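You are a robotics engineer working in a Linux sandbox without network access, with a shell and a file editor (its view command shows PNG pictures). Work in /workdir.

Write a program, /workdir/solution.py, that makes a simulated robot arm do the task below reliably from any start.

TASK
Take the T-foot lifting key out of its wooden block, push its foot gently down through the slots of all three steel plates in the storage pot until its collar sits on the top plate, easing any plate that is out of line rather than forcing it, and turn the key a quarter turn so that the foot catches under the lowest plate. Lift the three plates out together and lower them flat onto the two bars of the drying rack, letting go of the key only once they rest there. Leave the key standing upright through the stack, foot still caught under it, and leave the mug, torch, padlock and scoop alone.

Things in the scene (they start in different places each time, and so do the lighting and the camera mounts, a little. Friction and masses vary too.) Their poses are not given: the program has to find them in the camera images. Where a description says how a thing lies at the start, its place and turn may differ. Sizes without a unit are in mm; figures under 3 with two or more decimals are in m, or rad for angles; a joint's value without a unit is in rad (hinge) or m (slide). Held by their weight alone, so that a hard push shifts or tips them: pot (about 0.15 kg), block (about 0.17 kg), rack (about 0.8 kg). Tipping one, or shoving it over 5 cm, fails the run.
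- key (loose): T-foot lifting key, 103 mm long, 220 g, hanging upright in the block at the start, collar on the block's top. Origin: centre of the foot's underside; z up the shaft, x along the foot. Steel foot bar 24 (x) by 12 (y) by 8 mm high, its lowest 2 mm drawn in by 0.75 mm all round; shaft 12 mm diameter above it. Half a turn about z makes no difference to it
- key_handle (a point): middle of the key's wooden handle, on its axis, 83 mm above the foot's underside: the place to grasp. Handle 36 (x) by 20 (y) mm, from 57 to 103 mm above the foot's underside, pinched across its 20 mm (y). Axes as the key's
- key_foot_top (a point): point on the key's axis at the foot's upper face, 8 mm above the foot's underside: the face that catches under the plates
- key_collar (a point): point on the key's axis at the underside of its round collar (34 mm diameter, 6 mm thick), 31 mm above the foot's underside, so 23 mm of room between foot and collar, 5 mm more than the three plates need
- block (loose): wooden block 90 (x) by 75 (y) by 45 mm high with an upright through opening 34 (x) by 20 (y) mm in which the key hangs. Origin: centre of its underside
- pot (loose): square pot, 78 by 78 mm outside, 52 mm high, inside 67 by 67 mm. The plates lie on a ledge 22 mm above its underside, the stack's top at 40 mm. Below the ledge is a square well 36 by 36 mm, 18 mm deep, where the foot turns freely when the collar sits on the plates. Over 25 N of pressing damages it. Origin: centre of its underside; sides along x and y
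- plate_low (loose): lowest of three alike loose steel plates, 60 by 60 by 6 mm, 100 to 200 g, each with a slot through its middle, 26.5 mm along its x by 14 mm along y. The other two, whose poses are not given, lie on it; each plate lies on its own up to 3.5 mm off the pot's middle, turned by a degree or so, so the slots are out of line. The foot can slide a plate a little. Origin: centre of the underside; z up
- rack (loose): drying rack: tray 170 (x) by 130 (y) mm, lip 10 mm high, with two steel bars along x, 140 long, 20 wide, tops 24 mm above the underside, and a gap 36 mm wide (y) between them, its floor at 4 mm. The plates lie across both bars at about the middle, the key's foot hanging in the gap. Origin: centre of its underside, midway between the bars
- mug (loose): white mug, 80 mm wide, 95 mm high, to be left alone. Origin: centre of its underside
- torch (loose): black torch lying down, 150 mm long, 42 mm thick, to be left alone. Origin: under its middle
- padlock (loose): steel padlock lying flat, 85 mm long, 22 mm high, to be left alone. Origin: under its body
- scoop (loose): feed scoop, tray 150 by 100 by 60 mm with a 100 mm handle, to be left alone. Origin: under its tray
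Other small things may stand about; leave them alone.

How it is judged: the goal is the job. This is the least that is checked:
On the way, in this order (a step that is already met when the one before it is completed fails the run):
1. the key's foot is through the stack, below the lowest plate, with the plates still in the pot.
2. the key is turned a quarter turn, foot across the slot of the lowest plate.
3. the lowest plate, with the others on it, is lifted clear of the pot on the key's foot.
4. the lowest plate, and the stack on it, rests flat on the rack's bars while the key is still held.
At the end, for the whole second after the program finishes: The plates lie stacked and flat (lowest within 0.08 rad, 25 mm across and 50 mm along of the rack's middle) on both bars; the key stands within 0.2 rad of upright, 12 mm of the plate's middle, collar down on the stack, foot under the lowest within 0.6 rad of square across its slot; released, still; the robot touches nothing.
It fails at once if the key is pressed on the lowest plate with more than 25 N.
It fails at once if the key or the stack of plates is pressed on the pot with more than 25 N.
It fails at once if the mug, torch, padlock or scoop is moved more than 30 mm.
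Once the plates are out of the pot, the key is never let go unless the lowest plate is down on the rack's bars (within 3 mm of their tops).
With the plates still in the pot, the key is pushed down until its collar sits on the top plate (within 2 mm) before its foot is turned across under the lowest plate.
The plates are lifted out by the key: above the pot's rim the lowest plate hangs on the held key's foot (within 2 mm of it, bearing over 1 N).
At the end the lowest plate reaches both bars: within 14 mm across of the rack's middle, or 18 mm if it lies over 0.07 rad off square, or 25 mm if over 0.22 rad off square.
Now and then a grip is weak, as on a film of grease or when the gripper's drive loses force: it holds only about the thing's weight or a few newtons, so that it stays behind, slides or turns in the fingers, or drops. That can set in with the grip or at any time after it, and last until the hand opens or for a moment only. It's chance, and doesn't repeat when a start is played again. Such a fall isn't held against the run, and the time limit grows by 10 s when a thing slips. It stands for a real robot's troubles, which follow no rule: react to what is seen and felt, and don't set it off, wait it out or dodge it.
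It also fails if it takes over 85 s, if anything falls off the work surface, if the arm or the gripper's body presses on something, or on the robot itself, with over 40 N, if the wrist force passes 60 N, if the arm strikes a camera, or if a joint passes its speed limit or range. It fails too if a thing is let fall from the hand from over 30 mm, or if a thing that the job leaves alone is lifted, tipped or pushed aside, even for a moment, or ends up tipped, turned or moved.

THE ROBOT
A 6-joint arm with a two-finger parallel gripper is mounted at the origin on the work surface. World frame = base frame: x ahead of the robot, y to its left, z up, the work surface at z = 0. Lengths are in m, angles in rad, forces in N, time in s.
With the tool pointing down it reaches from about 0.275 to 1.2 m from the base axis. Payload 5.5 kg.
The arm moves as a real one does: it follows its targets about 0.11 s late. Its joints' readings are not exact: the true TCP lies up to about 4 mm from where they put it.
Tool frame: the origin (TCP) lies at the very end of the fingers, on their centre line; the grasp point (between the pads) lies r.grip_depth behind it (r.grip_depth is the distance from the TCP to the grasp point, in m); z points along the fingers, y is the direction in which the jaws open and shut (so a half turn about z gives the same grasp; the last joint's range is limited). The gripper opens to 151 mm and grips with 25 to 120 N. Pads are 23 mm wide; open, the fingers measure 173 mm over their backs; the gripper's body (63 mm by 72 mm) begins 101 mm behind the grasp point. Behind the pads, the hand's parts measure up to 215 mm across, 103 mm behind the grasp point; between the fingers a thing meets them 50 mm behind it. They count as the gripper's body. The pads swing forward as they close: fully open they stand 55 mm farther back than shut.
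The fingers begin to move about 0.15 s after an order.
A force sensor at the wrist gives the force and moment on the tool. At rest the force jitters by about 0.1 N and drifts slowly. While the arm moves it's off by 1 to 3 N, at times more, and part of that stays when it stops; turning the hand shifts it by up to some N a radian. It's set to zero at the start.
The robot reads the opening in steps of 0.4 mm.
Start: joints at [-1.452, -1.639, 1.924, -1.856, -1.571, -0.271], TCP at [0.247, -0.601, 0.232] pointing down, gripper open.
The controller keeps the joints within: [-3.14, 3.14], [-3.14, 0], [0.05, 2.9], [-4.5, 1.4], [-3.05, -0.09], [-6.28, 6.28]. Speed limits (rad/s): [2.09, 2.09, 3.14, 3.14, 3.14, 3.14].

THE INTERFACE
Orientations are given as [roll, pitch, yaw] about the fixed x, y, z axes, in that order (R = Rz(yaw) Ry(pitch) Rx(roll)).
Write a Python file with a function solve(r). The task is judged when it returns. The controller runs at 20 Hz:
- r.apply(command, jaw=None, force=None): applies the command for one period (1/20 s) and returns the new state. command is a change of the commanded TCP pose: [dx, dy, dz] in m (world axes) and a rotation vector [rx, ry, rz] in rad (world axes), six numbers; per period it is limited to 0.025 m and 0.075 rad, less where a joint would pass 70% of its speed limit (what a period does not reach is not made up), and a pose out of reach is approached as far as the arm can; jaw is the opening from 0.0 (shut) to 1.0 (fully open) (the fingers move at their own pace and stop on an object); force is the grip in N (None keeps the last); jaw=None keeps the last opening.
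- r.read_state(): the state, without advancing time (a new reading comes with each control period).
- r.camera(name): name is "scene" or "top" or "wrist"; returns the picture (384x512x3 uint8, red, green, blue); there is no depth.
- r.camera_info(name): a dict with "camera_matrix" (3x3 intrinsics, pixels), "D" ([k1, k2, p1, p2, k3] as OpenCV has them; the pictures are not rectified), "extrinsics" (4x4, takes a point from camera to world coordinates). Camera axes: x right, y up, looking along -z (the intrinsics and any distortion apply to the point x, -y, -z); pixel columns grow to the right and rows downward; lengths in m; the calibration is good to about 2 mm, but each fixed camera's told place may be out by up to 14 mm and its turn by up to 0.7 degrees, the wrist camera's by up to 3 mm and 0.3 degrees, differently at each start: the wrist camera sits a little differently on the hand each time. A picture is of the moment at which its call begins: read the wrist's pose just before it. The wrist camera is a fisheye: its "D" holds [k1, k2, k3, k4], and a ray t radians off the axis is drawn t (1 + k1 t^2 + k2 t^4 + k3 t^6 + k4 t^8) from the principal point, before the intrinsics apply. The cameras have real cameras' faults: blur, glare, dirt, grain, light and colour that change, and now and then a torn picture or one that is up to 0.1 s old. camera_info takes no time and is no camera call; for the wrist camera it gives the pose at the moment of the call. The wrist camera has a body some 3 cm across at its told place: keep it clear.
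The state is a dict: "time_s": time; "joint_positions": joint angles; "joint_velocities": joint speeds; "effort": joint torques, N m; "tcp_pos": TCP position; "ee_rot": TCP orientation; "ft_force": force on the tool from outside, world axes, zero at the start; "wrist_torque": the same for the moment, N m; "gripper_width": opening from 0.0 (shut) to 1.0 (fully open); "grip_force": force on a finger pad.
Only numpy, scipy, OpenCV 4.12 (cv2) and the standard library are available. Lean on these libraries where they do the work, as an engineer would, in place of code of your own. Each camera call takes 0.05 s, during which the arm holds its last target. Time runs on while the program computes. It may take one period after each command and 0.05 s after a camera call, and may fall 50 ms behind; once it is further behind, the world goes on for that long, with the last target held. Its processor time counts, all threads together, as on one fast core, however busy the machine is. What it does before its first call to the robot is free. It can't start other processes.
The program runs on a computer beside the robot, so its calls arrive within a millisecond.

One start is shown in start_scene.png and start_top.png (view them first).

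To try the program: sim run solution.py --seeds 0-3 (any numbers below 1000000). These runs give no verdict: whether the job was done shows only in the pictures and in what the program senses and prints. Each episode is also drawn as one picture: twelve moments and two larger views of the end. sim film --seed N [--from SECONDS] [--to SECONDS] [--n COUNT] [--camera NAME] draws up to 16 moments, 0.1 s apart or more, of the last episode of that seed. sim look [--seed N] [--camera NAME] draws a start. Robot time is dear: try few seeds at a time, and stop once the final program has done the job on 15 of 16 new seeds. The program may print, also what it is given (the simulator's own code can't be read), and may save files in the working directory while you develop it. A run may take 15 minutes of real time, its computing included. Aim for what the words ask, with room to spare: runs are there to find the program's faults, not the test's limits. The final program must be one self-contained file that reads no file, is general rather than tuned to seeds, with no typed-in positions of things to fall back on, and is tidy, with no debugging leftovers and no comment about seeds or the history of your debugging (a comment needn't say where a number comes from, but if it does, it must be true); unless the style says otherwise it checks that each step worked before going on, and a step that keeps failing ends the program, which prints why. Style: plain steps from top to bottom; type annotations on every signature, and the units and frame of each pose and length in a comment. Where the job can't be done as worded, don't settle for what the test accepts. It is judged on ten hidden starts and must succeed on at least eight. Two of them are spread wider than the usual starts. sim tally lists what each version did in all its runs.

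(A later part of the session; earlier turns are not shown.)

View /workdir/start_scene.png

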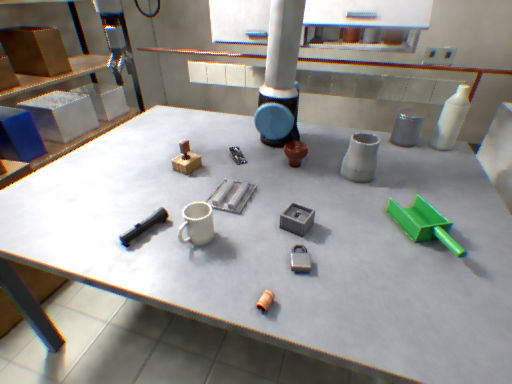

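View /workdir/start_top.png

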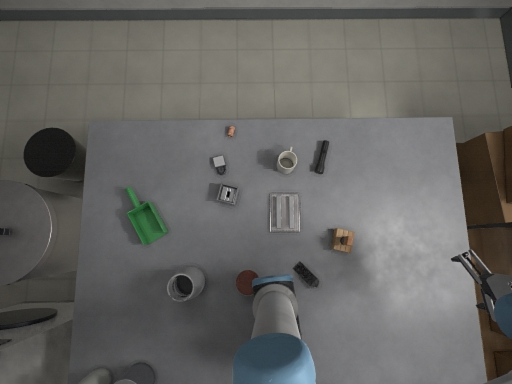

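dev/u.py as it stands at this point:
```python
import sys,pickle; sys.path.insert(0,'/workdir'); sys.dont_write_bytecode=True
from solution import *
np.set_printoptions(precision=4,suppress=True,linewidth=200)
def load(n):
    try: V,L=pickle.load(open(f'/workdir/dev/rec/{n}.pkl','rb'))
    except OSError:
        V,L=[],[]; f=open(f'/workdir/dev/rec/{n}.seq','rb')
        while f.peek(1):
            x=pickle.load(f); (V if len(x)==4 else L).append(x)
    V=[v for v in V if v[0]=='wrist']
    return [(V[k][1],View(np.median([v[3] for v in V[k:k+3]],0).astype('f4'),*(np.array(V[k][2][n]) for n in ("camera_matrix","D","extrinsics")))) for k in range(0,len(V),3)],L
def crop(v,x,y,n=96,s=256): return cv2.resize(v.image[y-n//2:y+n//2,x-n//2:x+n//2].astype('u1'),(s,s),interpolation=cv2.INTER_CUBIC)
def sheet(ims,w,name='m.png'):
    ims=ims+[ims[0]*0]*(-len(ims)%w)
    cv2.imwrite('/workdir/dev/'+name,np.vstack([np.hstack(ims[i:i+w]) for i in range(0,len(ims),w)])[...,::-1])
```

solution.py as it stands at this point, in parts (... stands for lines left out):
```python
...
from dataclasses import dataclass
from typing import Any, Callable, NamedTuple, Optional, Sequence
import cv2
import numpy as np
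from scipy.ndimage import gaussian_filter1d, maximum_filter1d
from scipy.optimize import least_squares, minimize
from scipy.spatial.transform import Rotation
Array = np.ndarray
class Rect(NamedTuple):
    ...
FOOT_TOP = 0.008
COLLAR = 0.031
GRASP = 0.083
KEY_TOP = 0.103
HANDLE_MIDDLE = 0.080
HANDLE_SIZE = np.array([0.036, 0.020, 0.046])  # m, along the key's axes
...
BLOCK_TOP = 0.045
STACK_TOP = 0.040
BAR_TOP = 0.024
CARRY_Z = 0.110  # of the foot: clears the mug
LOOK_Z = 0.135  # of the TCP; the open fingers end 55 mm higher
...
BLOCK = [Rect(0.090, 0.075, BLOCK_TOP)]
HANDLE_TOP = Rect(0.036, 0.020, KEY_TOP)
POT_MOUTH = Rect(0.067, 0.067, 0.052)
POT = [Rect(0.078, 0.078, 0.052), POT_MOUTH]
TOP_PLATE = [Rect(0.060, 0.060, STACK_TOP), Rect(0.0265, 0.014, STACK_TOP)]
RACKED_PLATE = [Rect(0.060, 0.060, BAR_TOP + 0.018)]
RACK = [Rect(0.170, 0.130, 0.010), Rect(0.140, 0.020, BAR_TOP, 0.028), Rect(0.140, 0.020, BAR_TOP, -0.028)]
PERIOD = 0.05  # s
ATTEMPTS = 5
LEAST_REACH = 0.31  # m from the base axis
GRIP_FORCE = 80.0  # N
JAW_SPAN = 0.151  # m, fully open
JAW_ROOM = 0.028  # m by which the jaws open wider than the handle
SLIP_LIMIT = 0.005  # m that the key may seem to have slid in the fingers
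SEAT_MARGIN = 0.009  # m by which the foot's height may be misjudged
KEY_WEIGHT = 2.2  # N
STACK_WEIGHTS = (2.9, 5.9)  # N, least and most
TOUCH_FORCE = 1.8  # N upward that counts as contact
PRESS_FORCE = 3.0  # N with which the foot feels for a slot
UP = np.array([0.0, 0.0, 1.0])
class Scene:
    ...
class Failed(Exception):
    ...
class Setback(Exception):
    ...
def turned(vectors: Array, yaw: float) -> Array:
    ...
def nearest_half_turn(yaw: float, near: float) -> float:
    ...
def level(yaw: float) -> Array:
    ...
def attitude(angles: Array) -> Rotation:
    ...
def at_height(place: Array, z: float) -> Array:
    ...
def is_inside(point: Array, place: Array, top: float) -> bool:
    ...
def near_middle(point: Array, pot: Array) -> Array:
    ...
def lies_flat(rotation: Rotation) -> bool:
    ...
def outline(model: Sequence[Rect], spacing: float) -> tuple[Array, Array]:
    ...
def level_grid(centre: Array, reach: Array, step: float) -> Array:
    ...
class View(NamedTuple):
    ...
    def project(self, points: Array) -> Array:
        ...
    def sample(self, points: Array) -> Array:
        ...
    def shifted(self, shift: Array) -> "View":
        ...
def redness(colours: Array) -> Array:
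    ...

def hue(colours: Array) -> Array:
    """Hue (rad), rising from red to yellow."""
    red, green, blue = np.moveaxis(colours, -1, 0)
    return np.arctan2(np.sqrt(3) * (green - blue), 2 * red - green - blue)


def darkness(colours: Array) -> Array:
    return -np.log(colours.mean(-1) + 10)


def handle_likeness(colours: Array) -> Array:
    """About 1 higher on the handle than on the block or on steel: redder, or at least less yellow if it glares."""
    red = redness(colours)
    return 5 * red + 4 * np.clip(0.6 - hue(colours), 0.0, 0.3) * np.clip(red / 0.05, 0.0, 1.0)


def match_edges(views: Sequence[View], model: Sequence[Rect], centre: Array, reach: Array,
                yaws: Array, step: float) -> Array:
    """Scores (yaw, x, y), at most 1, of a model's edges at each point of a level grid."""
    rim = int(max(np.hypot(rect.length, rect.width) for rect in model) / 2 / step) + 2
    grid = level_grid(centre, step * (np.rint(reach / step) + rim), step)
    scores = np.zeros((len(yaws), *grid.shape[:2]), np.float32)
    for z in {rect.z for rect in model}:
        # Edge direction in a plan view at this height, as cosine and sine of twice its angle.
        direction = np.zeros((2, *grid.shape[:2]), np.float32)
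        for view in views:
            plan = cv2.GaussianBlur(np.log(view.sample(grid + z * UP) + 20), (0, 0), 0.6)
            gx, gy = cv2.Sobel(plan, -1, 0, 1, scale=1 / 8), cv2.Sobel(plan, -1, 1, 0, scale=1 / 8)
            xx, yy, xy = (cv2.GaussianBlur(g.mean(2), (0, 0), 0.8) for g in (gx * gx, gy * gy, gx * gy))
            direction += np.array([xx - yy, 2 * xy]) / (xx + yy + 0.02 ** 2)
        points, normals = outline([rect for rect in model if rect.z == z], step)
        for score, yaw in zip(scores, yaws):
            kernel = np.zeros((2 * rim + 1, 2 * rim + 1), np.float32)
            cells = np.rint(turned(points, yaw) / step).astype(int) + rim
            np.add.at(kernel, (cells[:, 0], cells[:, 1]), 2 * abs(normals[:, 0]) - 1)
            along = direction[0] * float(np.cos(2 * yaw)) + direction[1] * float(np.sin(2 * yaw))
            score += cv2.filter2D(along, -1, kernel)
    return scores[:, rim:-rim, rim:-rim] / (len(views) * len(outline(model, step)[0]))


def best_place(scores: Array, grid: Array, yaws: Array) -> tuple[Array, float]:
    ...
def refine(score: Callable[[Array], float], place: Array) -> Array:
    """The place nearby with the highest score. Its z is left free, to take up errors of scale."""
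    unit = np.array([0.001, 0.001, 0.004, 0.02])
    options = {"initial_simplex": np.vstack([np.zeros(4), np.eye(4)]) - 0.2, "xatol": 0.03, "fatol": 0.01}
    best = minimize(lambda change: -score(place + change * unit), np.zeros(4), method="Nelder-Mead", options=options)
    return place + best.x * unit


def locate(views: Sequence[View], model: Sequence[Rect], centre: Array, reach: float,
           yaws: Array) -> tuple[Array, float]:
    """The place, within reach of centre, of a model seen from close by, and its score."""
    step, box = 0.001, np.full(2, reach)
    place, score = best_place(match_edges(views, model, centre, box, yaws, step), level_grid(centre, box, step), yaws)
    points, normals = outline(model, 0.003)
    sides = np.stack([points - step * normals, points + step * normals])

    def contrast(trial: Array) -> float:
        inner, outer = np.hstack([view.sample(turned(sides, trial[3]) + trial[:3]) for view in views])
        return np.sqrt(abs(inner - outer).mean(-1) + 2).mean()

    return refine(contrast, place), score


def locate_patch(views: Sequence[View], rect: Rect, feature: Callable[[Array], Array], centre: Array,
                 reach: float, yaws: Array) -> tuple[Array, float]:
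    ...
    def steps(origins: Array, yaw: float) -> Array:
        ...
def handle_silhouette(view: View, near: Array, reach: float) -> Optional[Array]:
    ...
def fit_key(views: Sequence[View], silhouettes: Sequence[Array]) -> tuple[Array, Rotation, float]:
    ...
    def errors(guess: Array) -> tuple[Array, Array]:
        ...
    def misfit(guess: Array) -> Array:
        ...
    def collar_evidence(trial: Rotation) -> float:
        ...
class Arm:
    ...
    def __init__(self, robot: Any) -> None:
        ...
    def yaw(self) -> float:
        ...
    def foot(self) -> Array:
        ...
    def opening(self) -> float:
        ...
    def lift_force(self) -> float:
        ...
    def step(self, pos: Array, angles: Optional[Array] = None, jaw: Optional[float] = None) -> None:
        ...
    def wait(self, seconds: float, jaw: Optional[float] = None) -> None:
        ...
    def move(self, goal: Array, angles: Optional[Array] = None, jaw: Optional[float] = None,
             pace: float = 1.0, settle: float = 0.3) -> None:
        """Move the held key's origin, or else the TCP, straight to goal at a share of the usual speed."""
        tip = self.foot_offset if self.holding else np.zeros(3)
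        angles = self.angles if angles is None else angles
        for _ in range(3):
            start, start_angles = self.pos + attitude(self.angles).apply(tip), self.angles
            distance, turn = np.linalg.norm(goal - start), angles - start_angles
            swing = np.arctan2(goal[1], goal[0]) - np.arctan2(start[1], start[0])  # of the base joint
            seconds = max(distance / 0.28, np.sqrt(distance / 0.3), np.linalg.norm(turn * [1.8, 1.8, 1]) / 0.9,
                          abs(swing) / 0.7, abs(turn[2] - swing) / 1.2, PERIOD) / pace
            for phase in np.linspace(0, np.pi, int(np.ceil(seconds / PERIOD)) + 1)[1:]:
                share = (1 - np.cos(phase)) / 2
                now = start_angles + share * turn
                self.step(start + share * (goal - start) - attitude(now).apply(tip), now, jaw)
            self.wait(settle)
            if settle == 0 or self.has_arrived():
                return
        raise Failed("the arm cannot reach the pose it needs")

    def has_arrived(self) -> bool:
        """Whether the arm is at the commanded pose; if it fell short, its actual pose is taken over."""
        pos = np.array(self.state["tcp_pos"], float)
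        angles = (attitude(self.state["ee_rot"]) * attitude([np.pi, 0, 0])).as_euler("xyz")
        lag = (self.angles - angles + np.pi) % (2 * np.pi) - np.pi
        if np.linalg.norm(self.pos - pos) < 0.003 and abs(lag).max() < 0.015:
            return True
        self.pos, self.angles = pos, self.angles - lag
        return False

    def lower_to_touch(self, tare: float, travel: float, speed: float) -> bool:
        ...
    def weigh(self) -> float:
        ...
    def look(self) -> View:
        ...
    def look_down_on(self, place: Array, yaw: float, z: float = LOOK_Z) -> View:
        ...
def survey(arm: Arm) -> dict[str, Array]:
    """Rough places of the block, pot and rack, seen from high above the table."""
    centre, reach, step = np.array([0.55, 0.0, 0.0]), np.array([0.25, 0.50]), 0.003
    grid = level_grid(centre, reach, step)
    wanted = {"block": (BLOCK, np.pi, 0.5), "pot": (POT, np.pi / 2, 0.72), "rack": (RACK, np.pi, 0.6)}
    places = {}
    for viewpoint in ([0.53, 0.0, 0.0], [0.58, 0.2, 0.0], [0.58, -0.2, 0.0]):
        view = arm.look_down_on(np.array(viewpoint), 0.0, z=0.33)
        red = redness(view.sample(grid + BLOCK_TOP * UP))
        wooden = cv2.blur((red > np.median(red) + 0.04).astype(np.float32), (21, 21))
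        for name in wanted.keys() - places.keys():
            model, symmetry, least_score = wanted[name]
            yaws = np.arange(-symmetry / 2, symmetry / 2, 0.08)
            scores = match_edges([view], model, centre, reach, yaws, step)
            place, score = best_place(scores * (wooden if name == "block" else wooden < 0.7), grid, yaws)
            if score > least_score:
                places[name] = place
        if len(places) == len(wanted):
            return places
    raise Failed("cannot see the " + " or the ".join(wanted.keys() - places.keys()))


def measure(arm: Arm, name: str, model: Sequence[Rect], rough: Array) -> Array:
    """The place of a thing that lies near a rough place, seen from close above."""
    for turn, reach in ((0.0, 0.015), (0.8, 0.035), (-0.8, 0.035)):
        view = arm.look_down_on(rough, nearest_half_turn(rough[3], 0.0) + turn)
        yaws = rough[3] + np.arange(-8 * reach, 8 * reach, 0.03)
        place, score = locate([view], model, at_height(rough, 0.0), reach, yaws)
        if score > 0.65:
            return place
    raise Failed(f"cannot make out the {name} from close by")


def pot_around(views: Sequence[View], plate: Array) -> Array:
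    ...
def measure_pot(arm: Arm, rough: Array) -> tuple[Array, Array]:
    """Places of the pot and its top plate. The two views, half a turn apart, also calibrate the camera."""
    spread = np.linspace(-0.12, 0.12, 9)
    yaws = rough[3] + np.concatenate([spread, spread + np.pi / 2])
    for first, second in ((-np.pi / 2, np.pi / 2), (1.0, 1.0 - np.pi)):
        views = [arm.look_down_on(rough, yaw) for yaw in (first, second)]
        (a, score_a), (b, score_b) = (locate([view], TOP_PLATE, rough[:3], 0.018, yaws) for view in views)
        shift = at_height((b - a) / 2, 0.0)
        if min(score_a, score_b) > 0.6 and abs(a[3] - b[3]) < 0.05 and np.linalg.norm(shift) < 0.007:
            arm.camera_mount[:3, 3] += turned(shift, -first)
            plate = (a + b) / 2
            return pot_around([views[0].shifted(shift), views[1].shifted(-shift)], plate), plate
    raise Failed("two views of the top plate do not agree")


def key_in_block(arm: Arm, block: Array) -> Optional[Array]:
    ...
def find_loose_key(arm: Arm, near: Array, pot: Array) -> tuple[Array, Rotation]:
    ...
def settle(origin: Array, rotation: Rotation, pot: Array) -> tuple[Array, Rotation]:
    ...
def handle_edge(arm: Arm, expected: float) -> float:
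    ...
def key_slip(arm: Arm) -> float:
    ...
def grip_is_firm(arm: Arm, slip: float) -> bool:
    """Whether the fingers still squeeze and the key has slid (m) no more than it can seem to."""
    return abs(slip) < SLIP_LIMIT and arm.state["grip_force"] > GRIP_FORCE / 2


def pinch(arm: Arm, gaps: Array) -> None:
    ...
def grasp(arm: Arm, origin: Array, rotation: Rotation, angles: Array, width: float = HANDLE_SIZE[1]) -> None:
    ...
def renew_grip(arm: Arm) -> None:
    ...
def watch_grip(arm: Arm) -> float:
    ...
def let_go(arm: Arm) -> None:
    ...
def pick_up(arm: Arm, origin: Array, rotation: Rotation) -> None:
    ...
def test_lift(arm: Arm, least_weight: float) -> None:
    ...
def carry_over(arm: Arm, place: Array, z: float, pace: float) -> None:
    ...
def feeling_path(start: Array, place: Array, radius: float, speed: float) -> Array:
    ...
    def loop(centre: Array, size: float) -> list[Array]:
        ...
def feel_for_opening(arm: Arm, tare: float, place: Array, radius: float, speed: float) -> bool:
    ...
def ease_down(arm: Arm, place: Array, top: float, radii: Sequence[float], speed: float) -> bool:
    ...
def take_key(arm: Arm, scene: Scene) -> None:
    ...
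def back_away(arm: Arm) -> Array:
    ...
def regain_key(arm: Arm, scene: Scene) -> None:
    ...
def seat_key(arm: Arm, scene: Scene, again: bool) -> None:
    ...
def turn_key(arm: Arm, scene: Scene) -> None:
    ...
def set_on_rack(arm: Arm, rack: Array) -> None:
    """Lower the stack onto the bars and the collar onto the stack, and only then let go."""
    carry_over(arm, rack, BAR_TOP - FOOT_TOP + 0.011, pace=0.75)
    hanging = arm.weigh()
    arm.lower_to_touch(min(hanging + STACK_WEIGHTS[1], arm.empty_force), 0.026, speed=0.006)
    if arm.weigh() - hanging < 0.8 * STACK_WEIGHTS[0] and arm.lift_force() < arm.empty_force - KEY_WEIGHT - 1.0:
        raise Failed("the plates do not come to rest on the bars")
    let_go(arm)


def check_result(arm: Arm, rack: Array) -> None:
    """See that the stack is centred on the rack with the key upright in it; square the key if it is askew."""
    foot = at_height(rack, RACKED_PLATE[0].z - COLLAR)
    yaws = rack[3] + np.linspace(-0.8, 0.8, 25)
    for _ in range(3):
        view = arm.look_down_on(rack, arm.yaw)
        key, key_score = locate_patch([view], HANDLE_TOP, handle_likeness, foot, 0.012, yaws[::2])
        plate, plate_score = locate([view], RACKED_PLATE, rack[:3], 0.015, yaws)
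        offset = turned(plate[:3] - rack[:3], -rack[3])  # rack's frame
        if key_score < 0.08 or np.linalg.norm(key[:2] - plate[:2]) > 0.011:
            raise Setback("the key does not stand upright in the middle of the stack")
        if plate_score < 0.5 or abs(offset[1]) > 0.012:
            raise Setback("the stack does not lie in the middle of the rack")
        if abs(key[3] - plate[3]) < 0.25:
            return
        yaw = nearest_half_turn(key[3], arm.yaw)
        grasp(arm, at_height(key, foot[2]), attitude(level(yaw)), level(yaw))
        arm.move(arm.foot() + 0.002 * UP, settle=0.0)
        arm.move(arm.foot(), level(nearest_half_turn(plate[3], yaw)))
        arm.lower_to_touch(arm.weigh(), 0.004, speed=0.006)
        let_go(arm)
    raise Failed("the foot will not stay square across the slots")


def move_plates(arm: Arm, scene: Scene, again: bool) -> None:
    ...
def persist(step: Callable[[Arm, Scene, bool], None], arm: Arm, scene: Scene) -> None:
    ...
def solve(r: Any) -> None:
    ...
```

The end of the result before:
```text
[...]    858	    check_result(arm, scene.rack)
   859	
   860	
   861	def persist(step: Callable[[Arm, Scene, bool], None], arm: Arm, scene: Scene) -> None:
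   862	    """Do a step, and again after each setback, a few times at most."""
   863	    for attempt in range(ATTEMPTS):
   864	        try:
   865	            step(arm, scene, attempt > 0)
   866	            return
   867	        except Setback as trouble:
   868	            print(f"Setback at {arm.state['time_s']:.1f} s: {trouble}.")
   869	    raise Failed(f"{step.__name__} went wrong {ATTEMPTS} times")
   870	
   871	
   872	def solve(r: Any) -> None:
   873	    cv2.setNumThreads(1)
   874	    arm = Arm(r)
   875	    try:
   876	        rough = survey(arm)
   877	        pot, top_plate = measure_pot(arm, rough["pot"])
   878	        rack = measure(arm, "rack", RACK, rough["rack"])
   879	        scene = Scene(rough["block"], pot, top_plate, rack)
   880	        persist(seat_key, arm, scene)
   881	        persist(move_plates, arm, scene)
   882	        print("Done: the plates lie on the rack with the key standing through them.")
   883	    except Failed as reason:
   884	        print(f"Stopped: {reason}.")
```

```bash
cd /workdir; (cd dev; python3 -c "
from u import *
V,L=load('395538_4')
print([(round(s['time_s'],2),round(s['gripper_width']*151,1),round(s['grip_force'])) for c,j,s in L if 16.2<s['time_s']<17])"); python3 - <<'E'
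s=open('solution.py').read()
def rep(a,b):
    global s
    assert s.count(a)==1,a
    s=s.replace(a,b)
def cut(a,b,new):
    global s
    i=s.index(a); j=s.index(b,i); s=s[:i]+new+s[j:]
rep('''def match_edges(views: Sequence[View], model: Sequence[Rect], centre: Array, reach: Array,
                yaws: Array, step: float) -> Array:''','''def match_edges(view: View, model: Sequence[Rect], centre: Array, reach: Array, yaws: Array, step: float) -> Array:''')
cut("        direction = np.zeros((2","        points, normals = outline([rect for",'''        plan = cv2.GaussianBlur(np.log(view.sample(grid + z * UP) + 20), (0, 0), 0.6)
        gx, gy = cv2.Sobel(plan, -1, 0, 1, scale=1 / 8), cv2.Sobel(plan, -1, 1, 0, scale=1 / 8)
        xx, yy, xy = (cv2.GaussianBlur(g.mean(2), (0, 0), 0.8) for g in (gx * gx, gy * gy, gx * gy))
        direction = np.array([xx - yy, 2 * xy]) / (xx + yy + 0.02 ** 2)
''')
rep("(len(views) * len(outline(model, step)[0]))","len(outline(model, step)[0])")
rep('''def locate(views: Sequence[View], model: Sequence[Rect], centre: Array, reach: float,
           yaws: Array) ->''','''def locate(view: View, model: Sequence[Rect], centre: Array, reach: float, yaws: Array) ->''')
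rep("match_edges(views,","match_edges(view,")
rep("np.hstack([view.sample(turned(sides, trial[3]) + trial[:3]) for view in views])","view.sample(turned(sides, trial[3]) + trial[:3])")
s=s.replace("locate([view],","locate(view,").replace("match_edges([view],","match_edges(view,").replace("test_lift","trial_lift")
rep('''def darkness(colours: Array) -> Array:
''','''def darkness(colours: Array) -> Array:
    """Minus the log of brightness, so that a step in it hardly depends on the light."""
''')
rep("About 1 higher on the handle","Higher on the handle")
rep("GRIP_FORCE / 2","0.8 * GRIP_FORCE")
rep("abs(swing) / 0.7, abs(turn[2] - swing) / 1.2","abs(swing) / 0.6, abs(turn[2] - swing) / 1.05")
rep("if np.linalg.norm(self.pos - pos) < 0.003 and abs(lag).max() < 0.015:","slack = 3 if self.holding else 1  # a load deflects the arm\n        if np.linalg.norm(self.pos - pos) < 0.001 * slack and abs(lag).max() < 0.005 * slack:")
rep('''    if arm.weigh() - hanging < 0.8 * STACK_WEIGHTS[0] and arm.lift_force() < arm.empty_force - KEY_WEIGHT - 1.0:
''','''    # The plates rest once their weight has come off the hand, or no more than the key's is left on it.
    if arm.weigh() < min(hanging + 0.8 * STACK_WEIGHTS[0], arm.empty_force - KEY_WEIGHT):
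''')
rep("def check_result(arm: Arm, rack: Array) -> None:","def check_result(arm: Arm, rack: Array) -> None:")
rep('''        if abs(key[3] - plate[3]) < 0.25:
''','''        if abs(key[3] - plate[3]) < 0.25:
            print(f"The stack lies {1000 * offset[0]:+.0f} mm along and {1000 * offset[1]:+.0f} mm across the rack; "
                  f"the key is {key[3] - plate[3]:+.2f} rad off square.")
''')
rep('''    centre, reach, step = np.array([0.55, 0.0, 0.0]), np.array([0.25, 0.50]), 0.003
''','''    centre, reach, step = np.array([0.55, 0.0, 0.0]), np.array([0.25, 0.50]), 0.003  # area searched, m, world
''')
rep('''    wanted = {"block"''','''    # For each thing: its edges, the turn after which they repeat, and the least score that counts.
    wanted = {"block"''')
rep("for viewpoint in ([0.53, 0.0, 0.0], [0.58, 0.2, 0.0], [0.58, -0.2, 0.0]):\n        view = arm.look_down_on(np.array(viewpoint), 0.0, z=0.33)","for offset in ([-0.02, 0.0, 0.0], [0.03, 0.2, 0.0], [0.03, -0.2, 0.0], [-0.12, 0.0, 0.0]):  # m, world axes\n        view = arm.look_down_on(centre + offset, 0.0, z=0.33)")
open('solution.py','w').write(s)
E
sed -n 283,620p solution.py; awk 'length>120' solution.py
```

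```bash
cd /workdir; sim run solution.py --seeds 100-103
```

```text
[(16.24, 26.2, 0), (16.29, 24.0, 0), (16.34, 21.9, 0), (16.39, 20.1, 0), (16.44, 19.1, 34), (16.49, 17.3, 80), (16.54, 17.3, 80), (16.59, 17.3, 80), (16.79, 18.4, 51), (16.84, 18.4, 50), (16.89, 18.4, 50), (16.94, 18.4, 50), (16.99, 18.4, 50)]


def fit_key(views: Sequence[View], silhouettes: Sequence[Array]) -> tuple[Array, Rotation, float]:
    """Origin and attitude of the key whose handle casts these silhouettes, and the mean misfit (m)."""
    rounding, plane = 0.003, silhouettes[0][0, 2]
    corners = (np.array(list(np.ndindex(2, 2, 2))) - 0.5) * (HANDLE_SIZE - 2 * rounding)
    bearings = np.linspace(0, 2 * np.pi, 24, endpoint=False)
    directions = np.array([np.cos(bearings), np.sin(bearings), 0 * bearings])
    extents = np.array([(silhouette @ directions).max(0) for silhouette in silhouettes])
    eyes = np.array([view.pose[:3, 3] for view in views])[:, None]

    def errors(guess: Array) -> tuple[Array, Array]:
        """Misfit (mm) of a handle's [middle, rotation vector], split into the silhouettes' shifts and shapes."""
        rays = Rotation.from_rotvec(guess[3:]).apply(corners) + guess[:3] - eyes
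        cast = eyes + rays * (plane - eyes[..., 2:]) / rays[..., 2:]
        gaps = 1000 * ((cast @ directions).max(1) + rounding - extents)
        shifts = gaps @ directions.T @ directions / (len(bearings) / 2)
        return shifts.ravel(), (gaps - shifts).ravel()

    def misfit(guess: Array) -> Array:
        shifts, shapes = errors(guess)
        return shapes + 0.3 * shifts

    # The attitude comes mostly from the shapes; the position then comes from triangulation alone.
    starts = [attitude([roll, pitch, yaw]).as_rotvec()
              for roll, pitch in ((0, 0), (1.5, 0), (0, 1.5)) for yaw in np.arange(4) * np.pi / 4]
    scale = [0.02] * 3 + [1.0] * 3
    fits = [least_squares(misfit, [*silhouettes[0].mean(0), *start], x_scale=scale, ftol=1e-3) for start in starts]
    best = least_squares(misfit, min(fits, key=lambda fit: fit.cost).x, x_scale=scale, loss="cauchy")
    rotation = Rotation.from_rotvec(best.x[3:])
    middle = least_squares(lambda point: errors(np.r_[point, best.x[3:]])[0], best.x[:3]).x

    def collar_evidence(trial: Rotation) -> float:
        """How much there is to be seen where the collar would be."""
        patch = level_grid(middle + trial.apply(UP) * (COLLAR - HANDLE_MIDDLE), np.full(2, 0.012), 0.002)
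        return sum(np.log(view.sample(patch).mean(-1) + 10).std() for view in views)

    # The handle looks the same from both ends. If it is steep, the foot is below it provided there is room.
    foot_up, foot_down = sorted((rotation, rotation * attitude([np.pi, 0, 0])), key=lambda way: way.apply(UP)[2])
    rise = foot_down.apply(UP)[2]
    if rise > 0.6:
        rotation = foot_down if middle[2] - HANDLE_MIDDLE * rise > -0.015 else foot_up
    else:
        rotation = max(foot_up, foot_down, key=collar_evidence)
    return middle - HANDLE_MIDDLE * rotation.apply(UP), rotation, float(abs(best.fun).mean()) / 1000


# ---------------------------------------------------------------- the arm

class Arm:
    """The robot, its commanded pose, and what is known of the key in its hand."""

    def __init__(self, robot: Any) -> None:
        self.robot = robot
        self.state = robot.read_state()
        self.pos = np.array(self.state["tcp_pos"], float)  # commanded TCP, m, world
        self.angles = level(self.state["ee_rot"][2])  # commanded
        camera = np.array(robot.camera_info("wrist")["extrinsics"], float)
        self.camera_mount = np.eye(4)  # camera to hand frame, m
        self.camera_mount[:3, :3] = turned(camera[:3, :3].T, -self.yaw).T
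        self.camera_mount[:3, 3] = turned(camera[:3, 3] - self.pos, -self.yaw)
        self.holding = False
        self.foot_offset = np.zeros(3)  # the held key's origin, m, hand frame
        self.key_turn = 0.0  # rad, yaw of the upright key less that of the hand
        self.gripped_edge: Optional[float] = None  # handle_edge() when the key was gripped
        self.known_slip = 0.0  # m, key_slip() when the grip was last renewed
        self.empty_force = 0.0  # N, lift_force() with nothing in the hand

    @property
    def yaw(self) -> float:
        return float(self.angles[2])

    def foot(self) -> Array:
        """Commanded world position of the held key's origin."""
        return self.pos + attitude(self.angles).apply(self.foot_offset)

    def opening(self) -> float:
        """Gap between the pads (m)."""
        return float(self.state["gripper_width"]) * JAW_SPAN

    def lift_force(self) -> float:
        """Upward force on the tool, as last read."""
        return float(self.state["ft_force"][2])

    def step(self, pos: Array, angles: Optional[Array] = None, jaw: Optional[float] = None) -> None:
        """Command a TCP pose and an opening (m) for one period; None keeps the last."""
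        angles = self.angles if angles is None else angles
        command = [*(pos - self.pos), *(attitude(angles) * attitude(self.angles).inv()).as_rotvec()]
        self.state = self.robot.apply(command, None if jaw is None else jaw / JAW_SPAN, GRIP_FORCE)
        self.pos, self.angles = pos, angles
        if self.holding and self.opening() < 0.010:
            self.holding = False
            raise Setback("the key has slipped out of the fingers")

    def wait(self, seconds: float, jaw: Optional[float] = None) -> None:
        for _ in range(round(seconds / PERIOD)):
            self.step(self.pos, jaw=jaw)

    def move(self, goal: Array, angles: Optional[Array] = None, jaw: Optional[float] = None,
             pace: float = 1.0, settle: float = 0.3) -> None:
        """Move the held key's origin, or else the TCP, straight to goal at a share of the usual speed."""
        tip = self.foot_offset if self.holding else np.zeros(3)
        angles = self.angles if angles is None else angles
        for _ in range(3):
            start, start_angles = self.pos + attitude(self.angles).apply(tip), self.angles
            distance, turn = np.linalg.norm(goal - start), angles - start_angles
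            swing = np.arctan2(goal[1], goal[0]) - np.arctan2(start[1], start[0])  # of the base joint
            seconds = max(distance / 0.28, np.sqrt(distance / 0.3), np.linalg.norm(turn * [1.8, 1.8, 1]) / 0.9,
                          abs(swing) / 0.6, abs(turn[2] - swing) / 1.05, PERIOD) / pace
            for phase in np.linspace(0, np.pi, int(np.ceil(seconds / PERIOD)) + 1)[1:]:
                share = (1 - np.cos(phase)) / 2
                now = start_angles + share * turn
                self.step(start + share * (goal - start) - attitude(now).apply(tip), now, jaw)
            self.wait(settle)
            if settle == 0 or self.has_arrived():
                return
        raise Failed("the arm cannot reach the pose it needs")

    def has_arrived(self) -> bool:
        """Whether the arm is at the commanded pose; if it fell short, its actual pose is taken over."""
        pos = np.array(self.state["tcp_pos"], float)
        angles = (attitude(self.state["ee_rot"]) * attitude([np.pi, 0, 0])).as_euler("xyz")
        lag = (self.angles - angles + np.pi) % (2 * np.pi) - np.pi
        slack = 3 if self.holding else 1  # a load deflects the arm
        if np.linalg.norm(self.pos - pos) < 0.001 * slack and abs(lag).max() < 0.005 * slack:
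            return True
        self.pos, self.angles = pos, self.angles - lag
        return False

    def lower_to_touch(self, tare: float, travel: float, speed: float) -> bool:
        """Go down at speed (m/s) until the force rises above tare (N); False if travel (m) runs out first."""
        lowest = self.pos[2] - travel + speed * PERIOD / 2
        while self.lift_force() - tare < TOUCH_FORCE:
            if self.pos[2] <= lowest:
                return False
            self.step(self.pos - speed * PERIOD * UP)
        self.step(self.pos + speed * PERIOD / 2 * UP)  # the command runs ahead of the arm
        return True

    def weigh(self) -> float:
        """Upward force on the tool, averaged at rest."""
        readings = []
        for _ in range(4):
            self.wait(PERIOD)
            readings.append(self.lift_force())
        return float(np.mean(readings))

    def look(self) -> View:
        """The median of three wrist pictures, which drops grain and tears, balanced to a grey table."""
        a, b, c = (self.robot.camera("wrist") for _ in range(3))
        image = np.clip(a, np.minimum(b, c), np.maximum(b, c)).astype(np.float32)
        grey = np.median(image[:200:6, ::6], axis=(0, 1)) + 1
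        hand = np.eye(4)
        hand[:3, :3], hand[:3, 3] = attitude(self.angles).as_matrix(), self.pos
        info = self.robot.camera_info("wrist")
        return View(image * (grey.mean() / grey), np.array(info["camera_matrix"]), np.array(info["D"]),
                    hand @ self.camera_mount)

    def look_down_on(self, place: Array, yaw: float, z: float = LOOK_Z) -> View:
        """Open the hand, bring the camera over a place or point with the TCP at world height z, and look."""
        pos = at_height(place[:3] - turned(self.camera_mount[:3, 3], yaw), z)
        pos[:2] *= max(1.0, LEAST_REACH / np.linalg.norm(pos[:2]))
        self.move(pos, level(yaw), jaw=JAW_SPAN, settle=0.4)
        return self.look()


# ---------------------------------------------------------------- finding things

def survey(arm: Arm) -> dict[str, Array]:
    """Rough places of the block, pot and rack, seen from high above the table."""
    centre, reach, step = np.array([0.55, 0.0, 0.0]), np.array([0.25, 0.50]), 0.003  # area searched, m, world
    grid = level_grid(centre, reach, step)
    # For each thing: its edges, the turn after which they repeat, and the least score that counts.
    wanted = {"block": (BLOCK, np.pi, 0.5), "pot": (POT, np.pi / 2, 0.72), "rack": (RACK, np.pi, 0.6)}
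    places = {}
    for offset in ([-0.02, 0.0, 0.0], [0.03, 0.2, 0.0], [0.03, -0.2, 0.0], [-0.12, 0.0, 0.0]):  # m, world axes
        view = arm.look_down_on(centre + offset, 0.0, z=0.33)
        red = redness(view.sample(grid + BLOCK_TOP * UP))
        wooden = cv2.blur((red > np.median(red) + 0.04).astype(np.float32), (21, 21))
        for name in wanted.keys() - places.keys():
            model, symmetry, least_score = wanted[name]
            yaws = np.arange(-symmetry / 2, symmetry / 2, 0.08)
            scores = match_edges(view, model, centre, reach, yaws, step)
            place, score = best_place(scores * (wooden if name == "block" else wooden < 0.7), grid, yaws)
            if score > least_score:
                places[name] = place
        if len(places) == len(wanted):
            return places
    raise Failed("cannot see the " + " or the ".join(wanted.keys() - places.keys()))


def measure(arm: Arm, name: str, model: Sequence[Rect], rough: Array) -> Array:
    """The place of a thing that lies near a rough place, seen from close above."""
    for turn, reach in ((0.0, 0.015), (0.8, 0.035), (-0.8, 0.035)):
        view = arm.look_down_on(rough, nearest_half_turn(rough[3], 0.0) + turn)
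        yaws = rough[3] + np.arange(-8 * reach, 8 * reach, 0.03)
        place, score = locate(view, model, at_height(rough, 0.0), reach, yaws)
        if score > 0.65:
            return place
    raise Failed(f"cannot make out the {name} from close by")


def pot_around(views: Sequence[View], plate: Array) -> Array:
    """The place of the pot in which a plate lies."""
    yaws = plate[3] + np.array([-0.03, 0.0, 0.03])
    return locate_patch(views, POT_MOUTH, darkness, plate[:3], 0.005, yaws)[0]


def measure_pot(arm: Arm, rough: Array) -> tuple[Array, Array]:
    """Places of the pot and its top plate. The two views, half a turn apart, also calibrate the camera."""
    spread = np.linspace(-0.12, 0.12, 9)
    yaws = rough[3] + np.concatenate([spread, spread + np.pi / 2])
    for first, second in ((-np.pi / 2, np.pi / 2), (1.0, 1.0 - np.pi)):
        views = [arm.look_down_on(rough, yaw) for yaw in (first, second)]
        (a, score_a), (b, score_b) = (locate(view, TOP_PLATE, rough[:3], 0.018, yaws) for view in views)
        shift = at_height((b - a) / 2, 0.0)
        if min(score_a, score_b) > 0.6 and abs(a[3] - b[3]) < 0.05 and np.linalg.norm(shift) < 0.007:
            arm.camera_mount[:3, 3] += turned(shift, -first)
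            plate = (a + b) / 2
            return pot_around([views[0].shifted(shift), views[1].shifted(-shift)], plate), plate
    raise Failed("two views of the top plate do not agree")


def key_in_block(arm: Arm, block: Array) -> Optional[Array]:
    """The place of the key if it hangs in the block, which is below the camera."""
    foot = at_height(block, BLOCK_TOP - COLLAR)
    yaws = block[3] + np.linspace(-0.42, 0.42, 13)
    for turn in (0.0, 0.5):
        view = arm.look_down_on(block, block[3] + turn) if turn else arm.look()
        key, score = locate_patch([view], HANDLE_TOP, handle_likeness, foot, 0.007, yaws)
        if score > 0.08 and np.linalg.norm(key[:2] - foot[:2]) < 0.010 and abs(key[2] - foot[2]) < 0.02:
            return np.array([*key[:2], foot[2], key[3]])
    return None


def find_loose_key(arm: Arm, near: Array, pot: Array) -> tuple[Array, Rotation]:
    """Origin and attitude of the key, however it stands or lies near a world point."""
    near, yaw = at_height(near, 0.05), arm.yaw
    for _ in range(3):
        patch = handle_silhouette(arm.look_down_on(near, yaw, z=0.24), near, 0.22)
        if patch is not None:
            spot = patch.mean(0)
            offsets = turned([[-0.04, 0.11, 0.0], [0.09, 0.0, 0.0], [-0.04, -0.11, 0.0]], yaw)
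            views = [arm.look_down_on(spot + offset, yaw, z=0.16) for offset in offsets]
            patches = [handle_silhouette(view, spot, 0.14) for view in views]
            seen = [(view, patch) for view, patch in zip(views, patches)
                    if patch is not None and np.linalg.norm(patch.mean(0) - spot) < 0.06]
            if len(seen) >= 2:
                origin, rotation, misfit = fit_key(*zip(*seen))
                if misfit < 0.0018:
                    return settle(origin, rotation, pot)
        yaw -= np.copysign(1.2, yaw)
    raise Failed("cannot find the key")


def settle(origin: Array, rotation: Rotation, pot: Array) -> tuple[Array, Rotation]:
    """Sharpen the key's pose by what holds it up, if that is the table or the plates in the pot."""
    axis = rotation.apply(UP)
    handle = origin + HANDLE_MIDDLE * axis
    if -0.3 < axis[2] < 0.5 and handle[2] < 0.026:  # lying on its collar and one side of its handle
        flat = lies_flat(rotation)
        heading = np.arctan2(axis[1], axis[0])
        rotation = Rotation.from_euler("ZYZ", [heading, np.pi / 2 + 0.09 * flat, np.pi / 2 * flat])
        return at_height(handle, 0.012 if flat else 0.018) - HANDLE_MIDDLE * rotation.apply(UP), rotation
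    if axis[2] < 0.8 or not is_inside(origin, pot, STACK_TOP):
        return origin, rotation
    if origin[2] < STACK_TOP - COLLAR + SEAT_MARGIN:  # upright on its collar
        origin = at_height(handle, STACK_TOP - COLLAR)
    else:
        origin = near_middle(origin, pot)
    return origin, Rotation.align_vectors([handle - origin], [axis])[0] * rotation


# ---------------------------------------------------------------- holding the key

def handle_edge(arm: Arm, expected: float) -> float:
    """Hand-frame x (m) at which the held handle's far top edge is seen, at the height its top should have."""
    strip = level_grid((KEY_TOP - GRASP + arm.robot.grip_depth) * UP, np.array([0.045, 0.004]), 0.00025)
    xs = strip[:, 0, 0]
    profile = handle_likeness(arm.look()._replace(pose=arm.camera_mount).sample(strip).mean(1))
    rise = gaussian_filter1d(profile, 5, order=1)
    rise *= rise == maximum_filter1d(rise, 9)
    # An edge of the block may show in the background, so one where the handle's is expected counts extra.
    return float(xs[np.argmax(rise * np.where(abs(xs - expected) < 0.003, 3.0, xs < 0.012))])


def key_slip(arm: Arm) -> float:
    """How far the key is seen to have slid down in the fingers since it was gripped (m)."""
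    if arm.gripped_edge is None:
        return 0.0
    edge = handle_edge(arm, arm.gripped_edge)
    eye = arm.camera_mount[:3, 3]
    depth = eye[2] - (KEY_TOP - GRASP + arm.robot.grip_depth)
    return depth * (edge - arm.gripped_edge) / (eye[0] - edge)


def grip_is_firm(arm: Arm, slip: float) -> bool:
    """Whether the fingers still squeeze and the key has slid (m) no more than it can seem to."""
    return abs(slip) < SLIP_LIMIT and arm.state["grip_force"] > 0.8 * GRIP_FORCE


def pinch(arm: Arm, gaps: Array) -> None:
    """Order these openings (m), one a period, and then shut, giving way upward as the pads swing forward."""
    for gap in [*gaps, *np.zeros(6)]:
        excess = arm.lift_force() - arm.empty_force - PRESS_FORCE
        arm.step(arm.pos + np.clip(3e-5 * excess, 0.0, 0.001) * UP, jaw=gap)


def grasp(arm: Arm, origin: Array, rotation: Rotation, angles: Array, width: float = HANDLE_SIZE[1]) -> None:
    """Come down, hand at these angles, on a key with this pose, and pinch its handle across width (m)."""
    along, axis = attitude(angles).apply(UP), rotation.apply(UP)
    if axis[2] > 0.5:
        tcp = origin + GRASP * axis - arm.robot.grip_depth * along
        above, creep = tcp + 0.056 * along, 0.006
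    else:  # lying: keep the fingertips off the table, and feel the way past whatever is beside it
        tcp = origin + (HANDLE_MIDDLE - 0.008) * axis
        tcp[2] = max(tcp[2], 0.013)
        above, creep = tcp + 0.12 * UP, 0.03
    arm.move(above, angles, jaw=width + JAW_ROOM, settle=0.0)
    arm.wait(0.2)
    arm.move(tcp + creep * UP)
    arm.empty_force = arm.weigh()
    if arm.lower_to_touch(arm.empty_force, creep, speed=0.02):
        arm.move(arm.pos + 0.006 * UP)
        if arm.pos[2] > tcp[2] + 0.012:
            raise Failed("something is in the hand's way to the key")
    pinch(arm, np.linspace(width + 0.012, width - 0.002, 8))
    if not -0.009 < arm.opening() - width < 0.004:
        let_go(arm)
        raise Setback("the fingers did not close squarely on the handle")
    arm.holding, arm.known_slip = True, 0.0
    arm.foot_offset = attitude(angles).inv().apply(origin - arm.pos)
    arm.key_turn = 0.0 if width == HANDLE_SIZE[1] else np.pi / 2
    arm.gripped_edge = handle_edge(arm, -0.016) if axis @ along > 0.99 and arm.key_turn == 0.0 else None


def renew_grip(arm: Arm) -> None:
    """Grip the key afresh while it stands on its foot, opening only briefly lest it topple."""
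```

```text
seed 100: ran (47.24 s, 1.04 s of it while the program computed)
  peaks (forces smoothed over 0.04 s; joint_speed as a share of its limit): {'wrist_N': 8.96, 'joint_speed': 0.48}
  printed:
    The stack lies +0 mm along and +0 mm across the rack; the key is +0.01 rad off square.
    Done: the plates lie on the rack with the key standing through them.
seed 101: ran (47.52 s, 1.02 s of it while the program computed)
  peaks (forces smoothed over 0.04 s; joint_speed as a share of its limit): {'wrist_N': 7.7, 'joint_speed': 0.52}
  printed:
    The stack lies -1 mm along and -2 mm across the rack; the key is -0.00 rad off square.
    Done: the plates lie on the rack with the key standing through them.
seed 102: ran (46.32 s, 1.02 s of it while the program computed)
  peaks (forces smoothed over 0.04 s; joint_speed as a share of its limit): {'wrist_N': 8.48, 'joint_speed': 0.54}
  printed:
    The stack lies -1 mm along and -3 mm across the rack; the key is -0.00 rad off square.
    Done: the plates lie on the rack with the key standing through them.
seed 103: ran (46.45 s, 1.0 s of it while the program computed)
  peaks (forces smoothed over 0.04 s; joint_speed as a share of its limit): {'wrist_N': 8.85, 'joint_speed': 0.49}
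  printed:
    The stack lies -1 mm along and -1 mm across the rack; the key is +0.00 rad off square.
    Done: the plates lie on the rack with the key standing through them.
seed 100 drawn, picture: /workdir/pics/film_43_100.png
seed 101 drawn, picture: /workdir/pics/film_43_101.png
seed 102 drawn, picture: /workdir/pics/film_43_102.png
seed 103 drawn, picture: /workdir/pics/film_43_103.png
4 run
```

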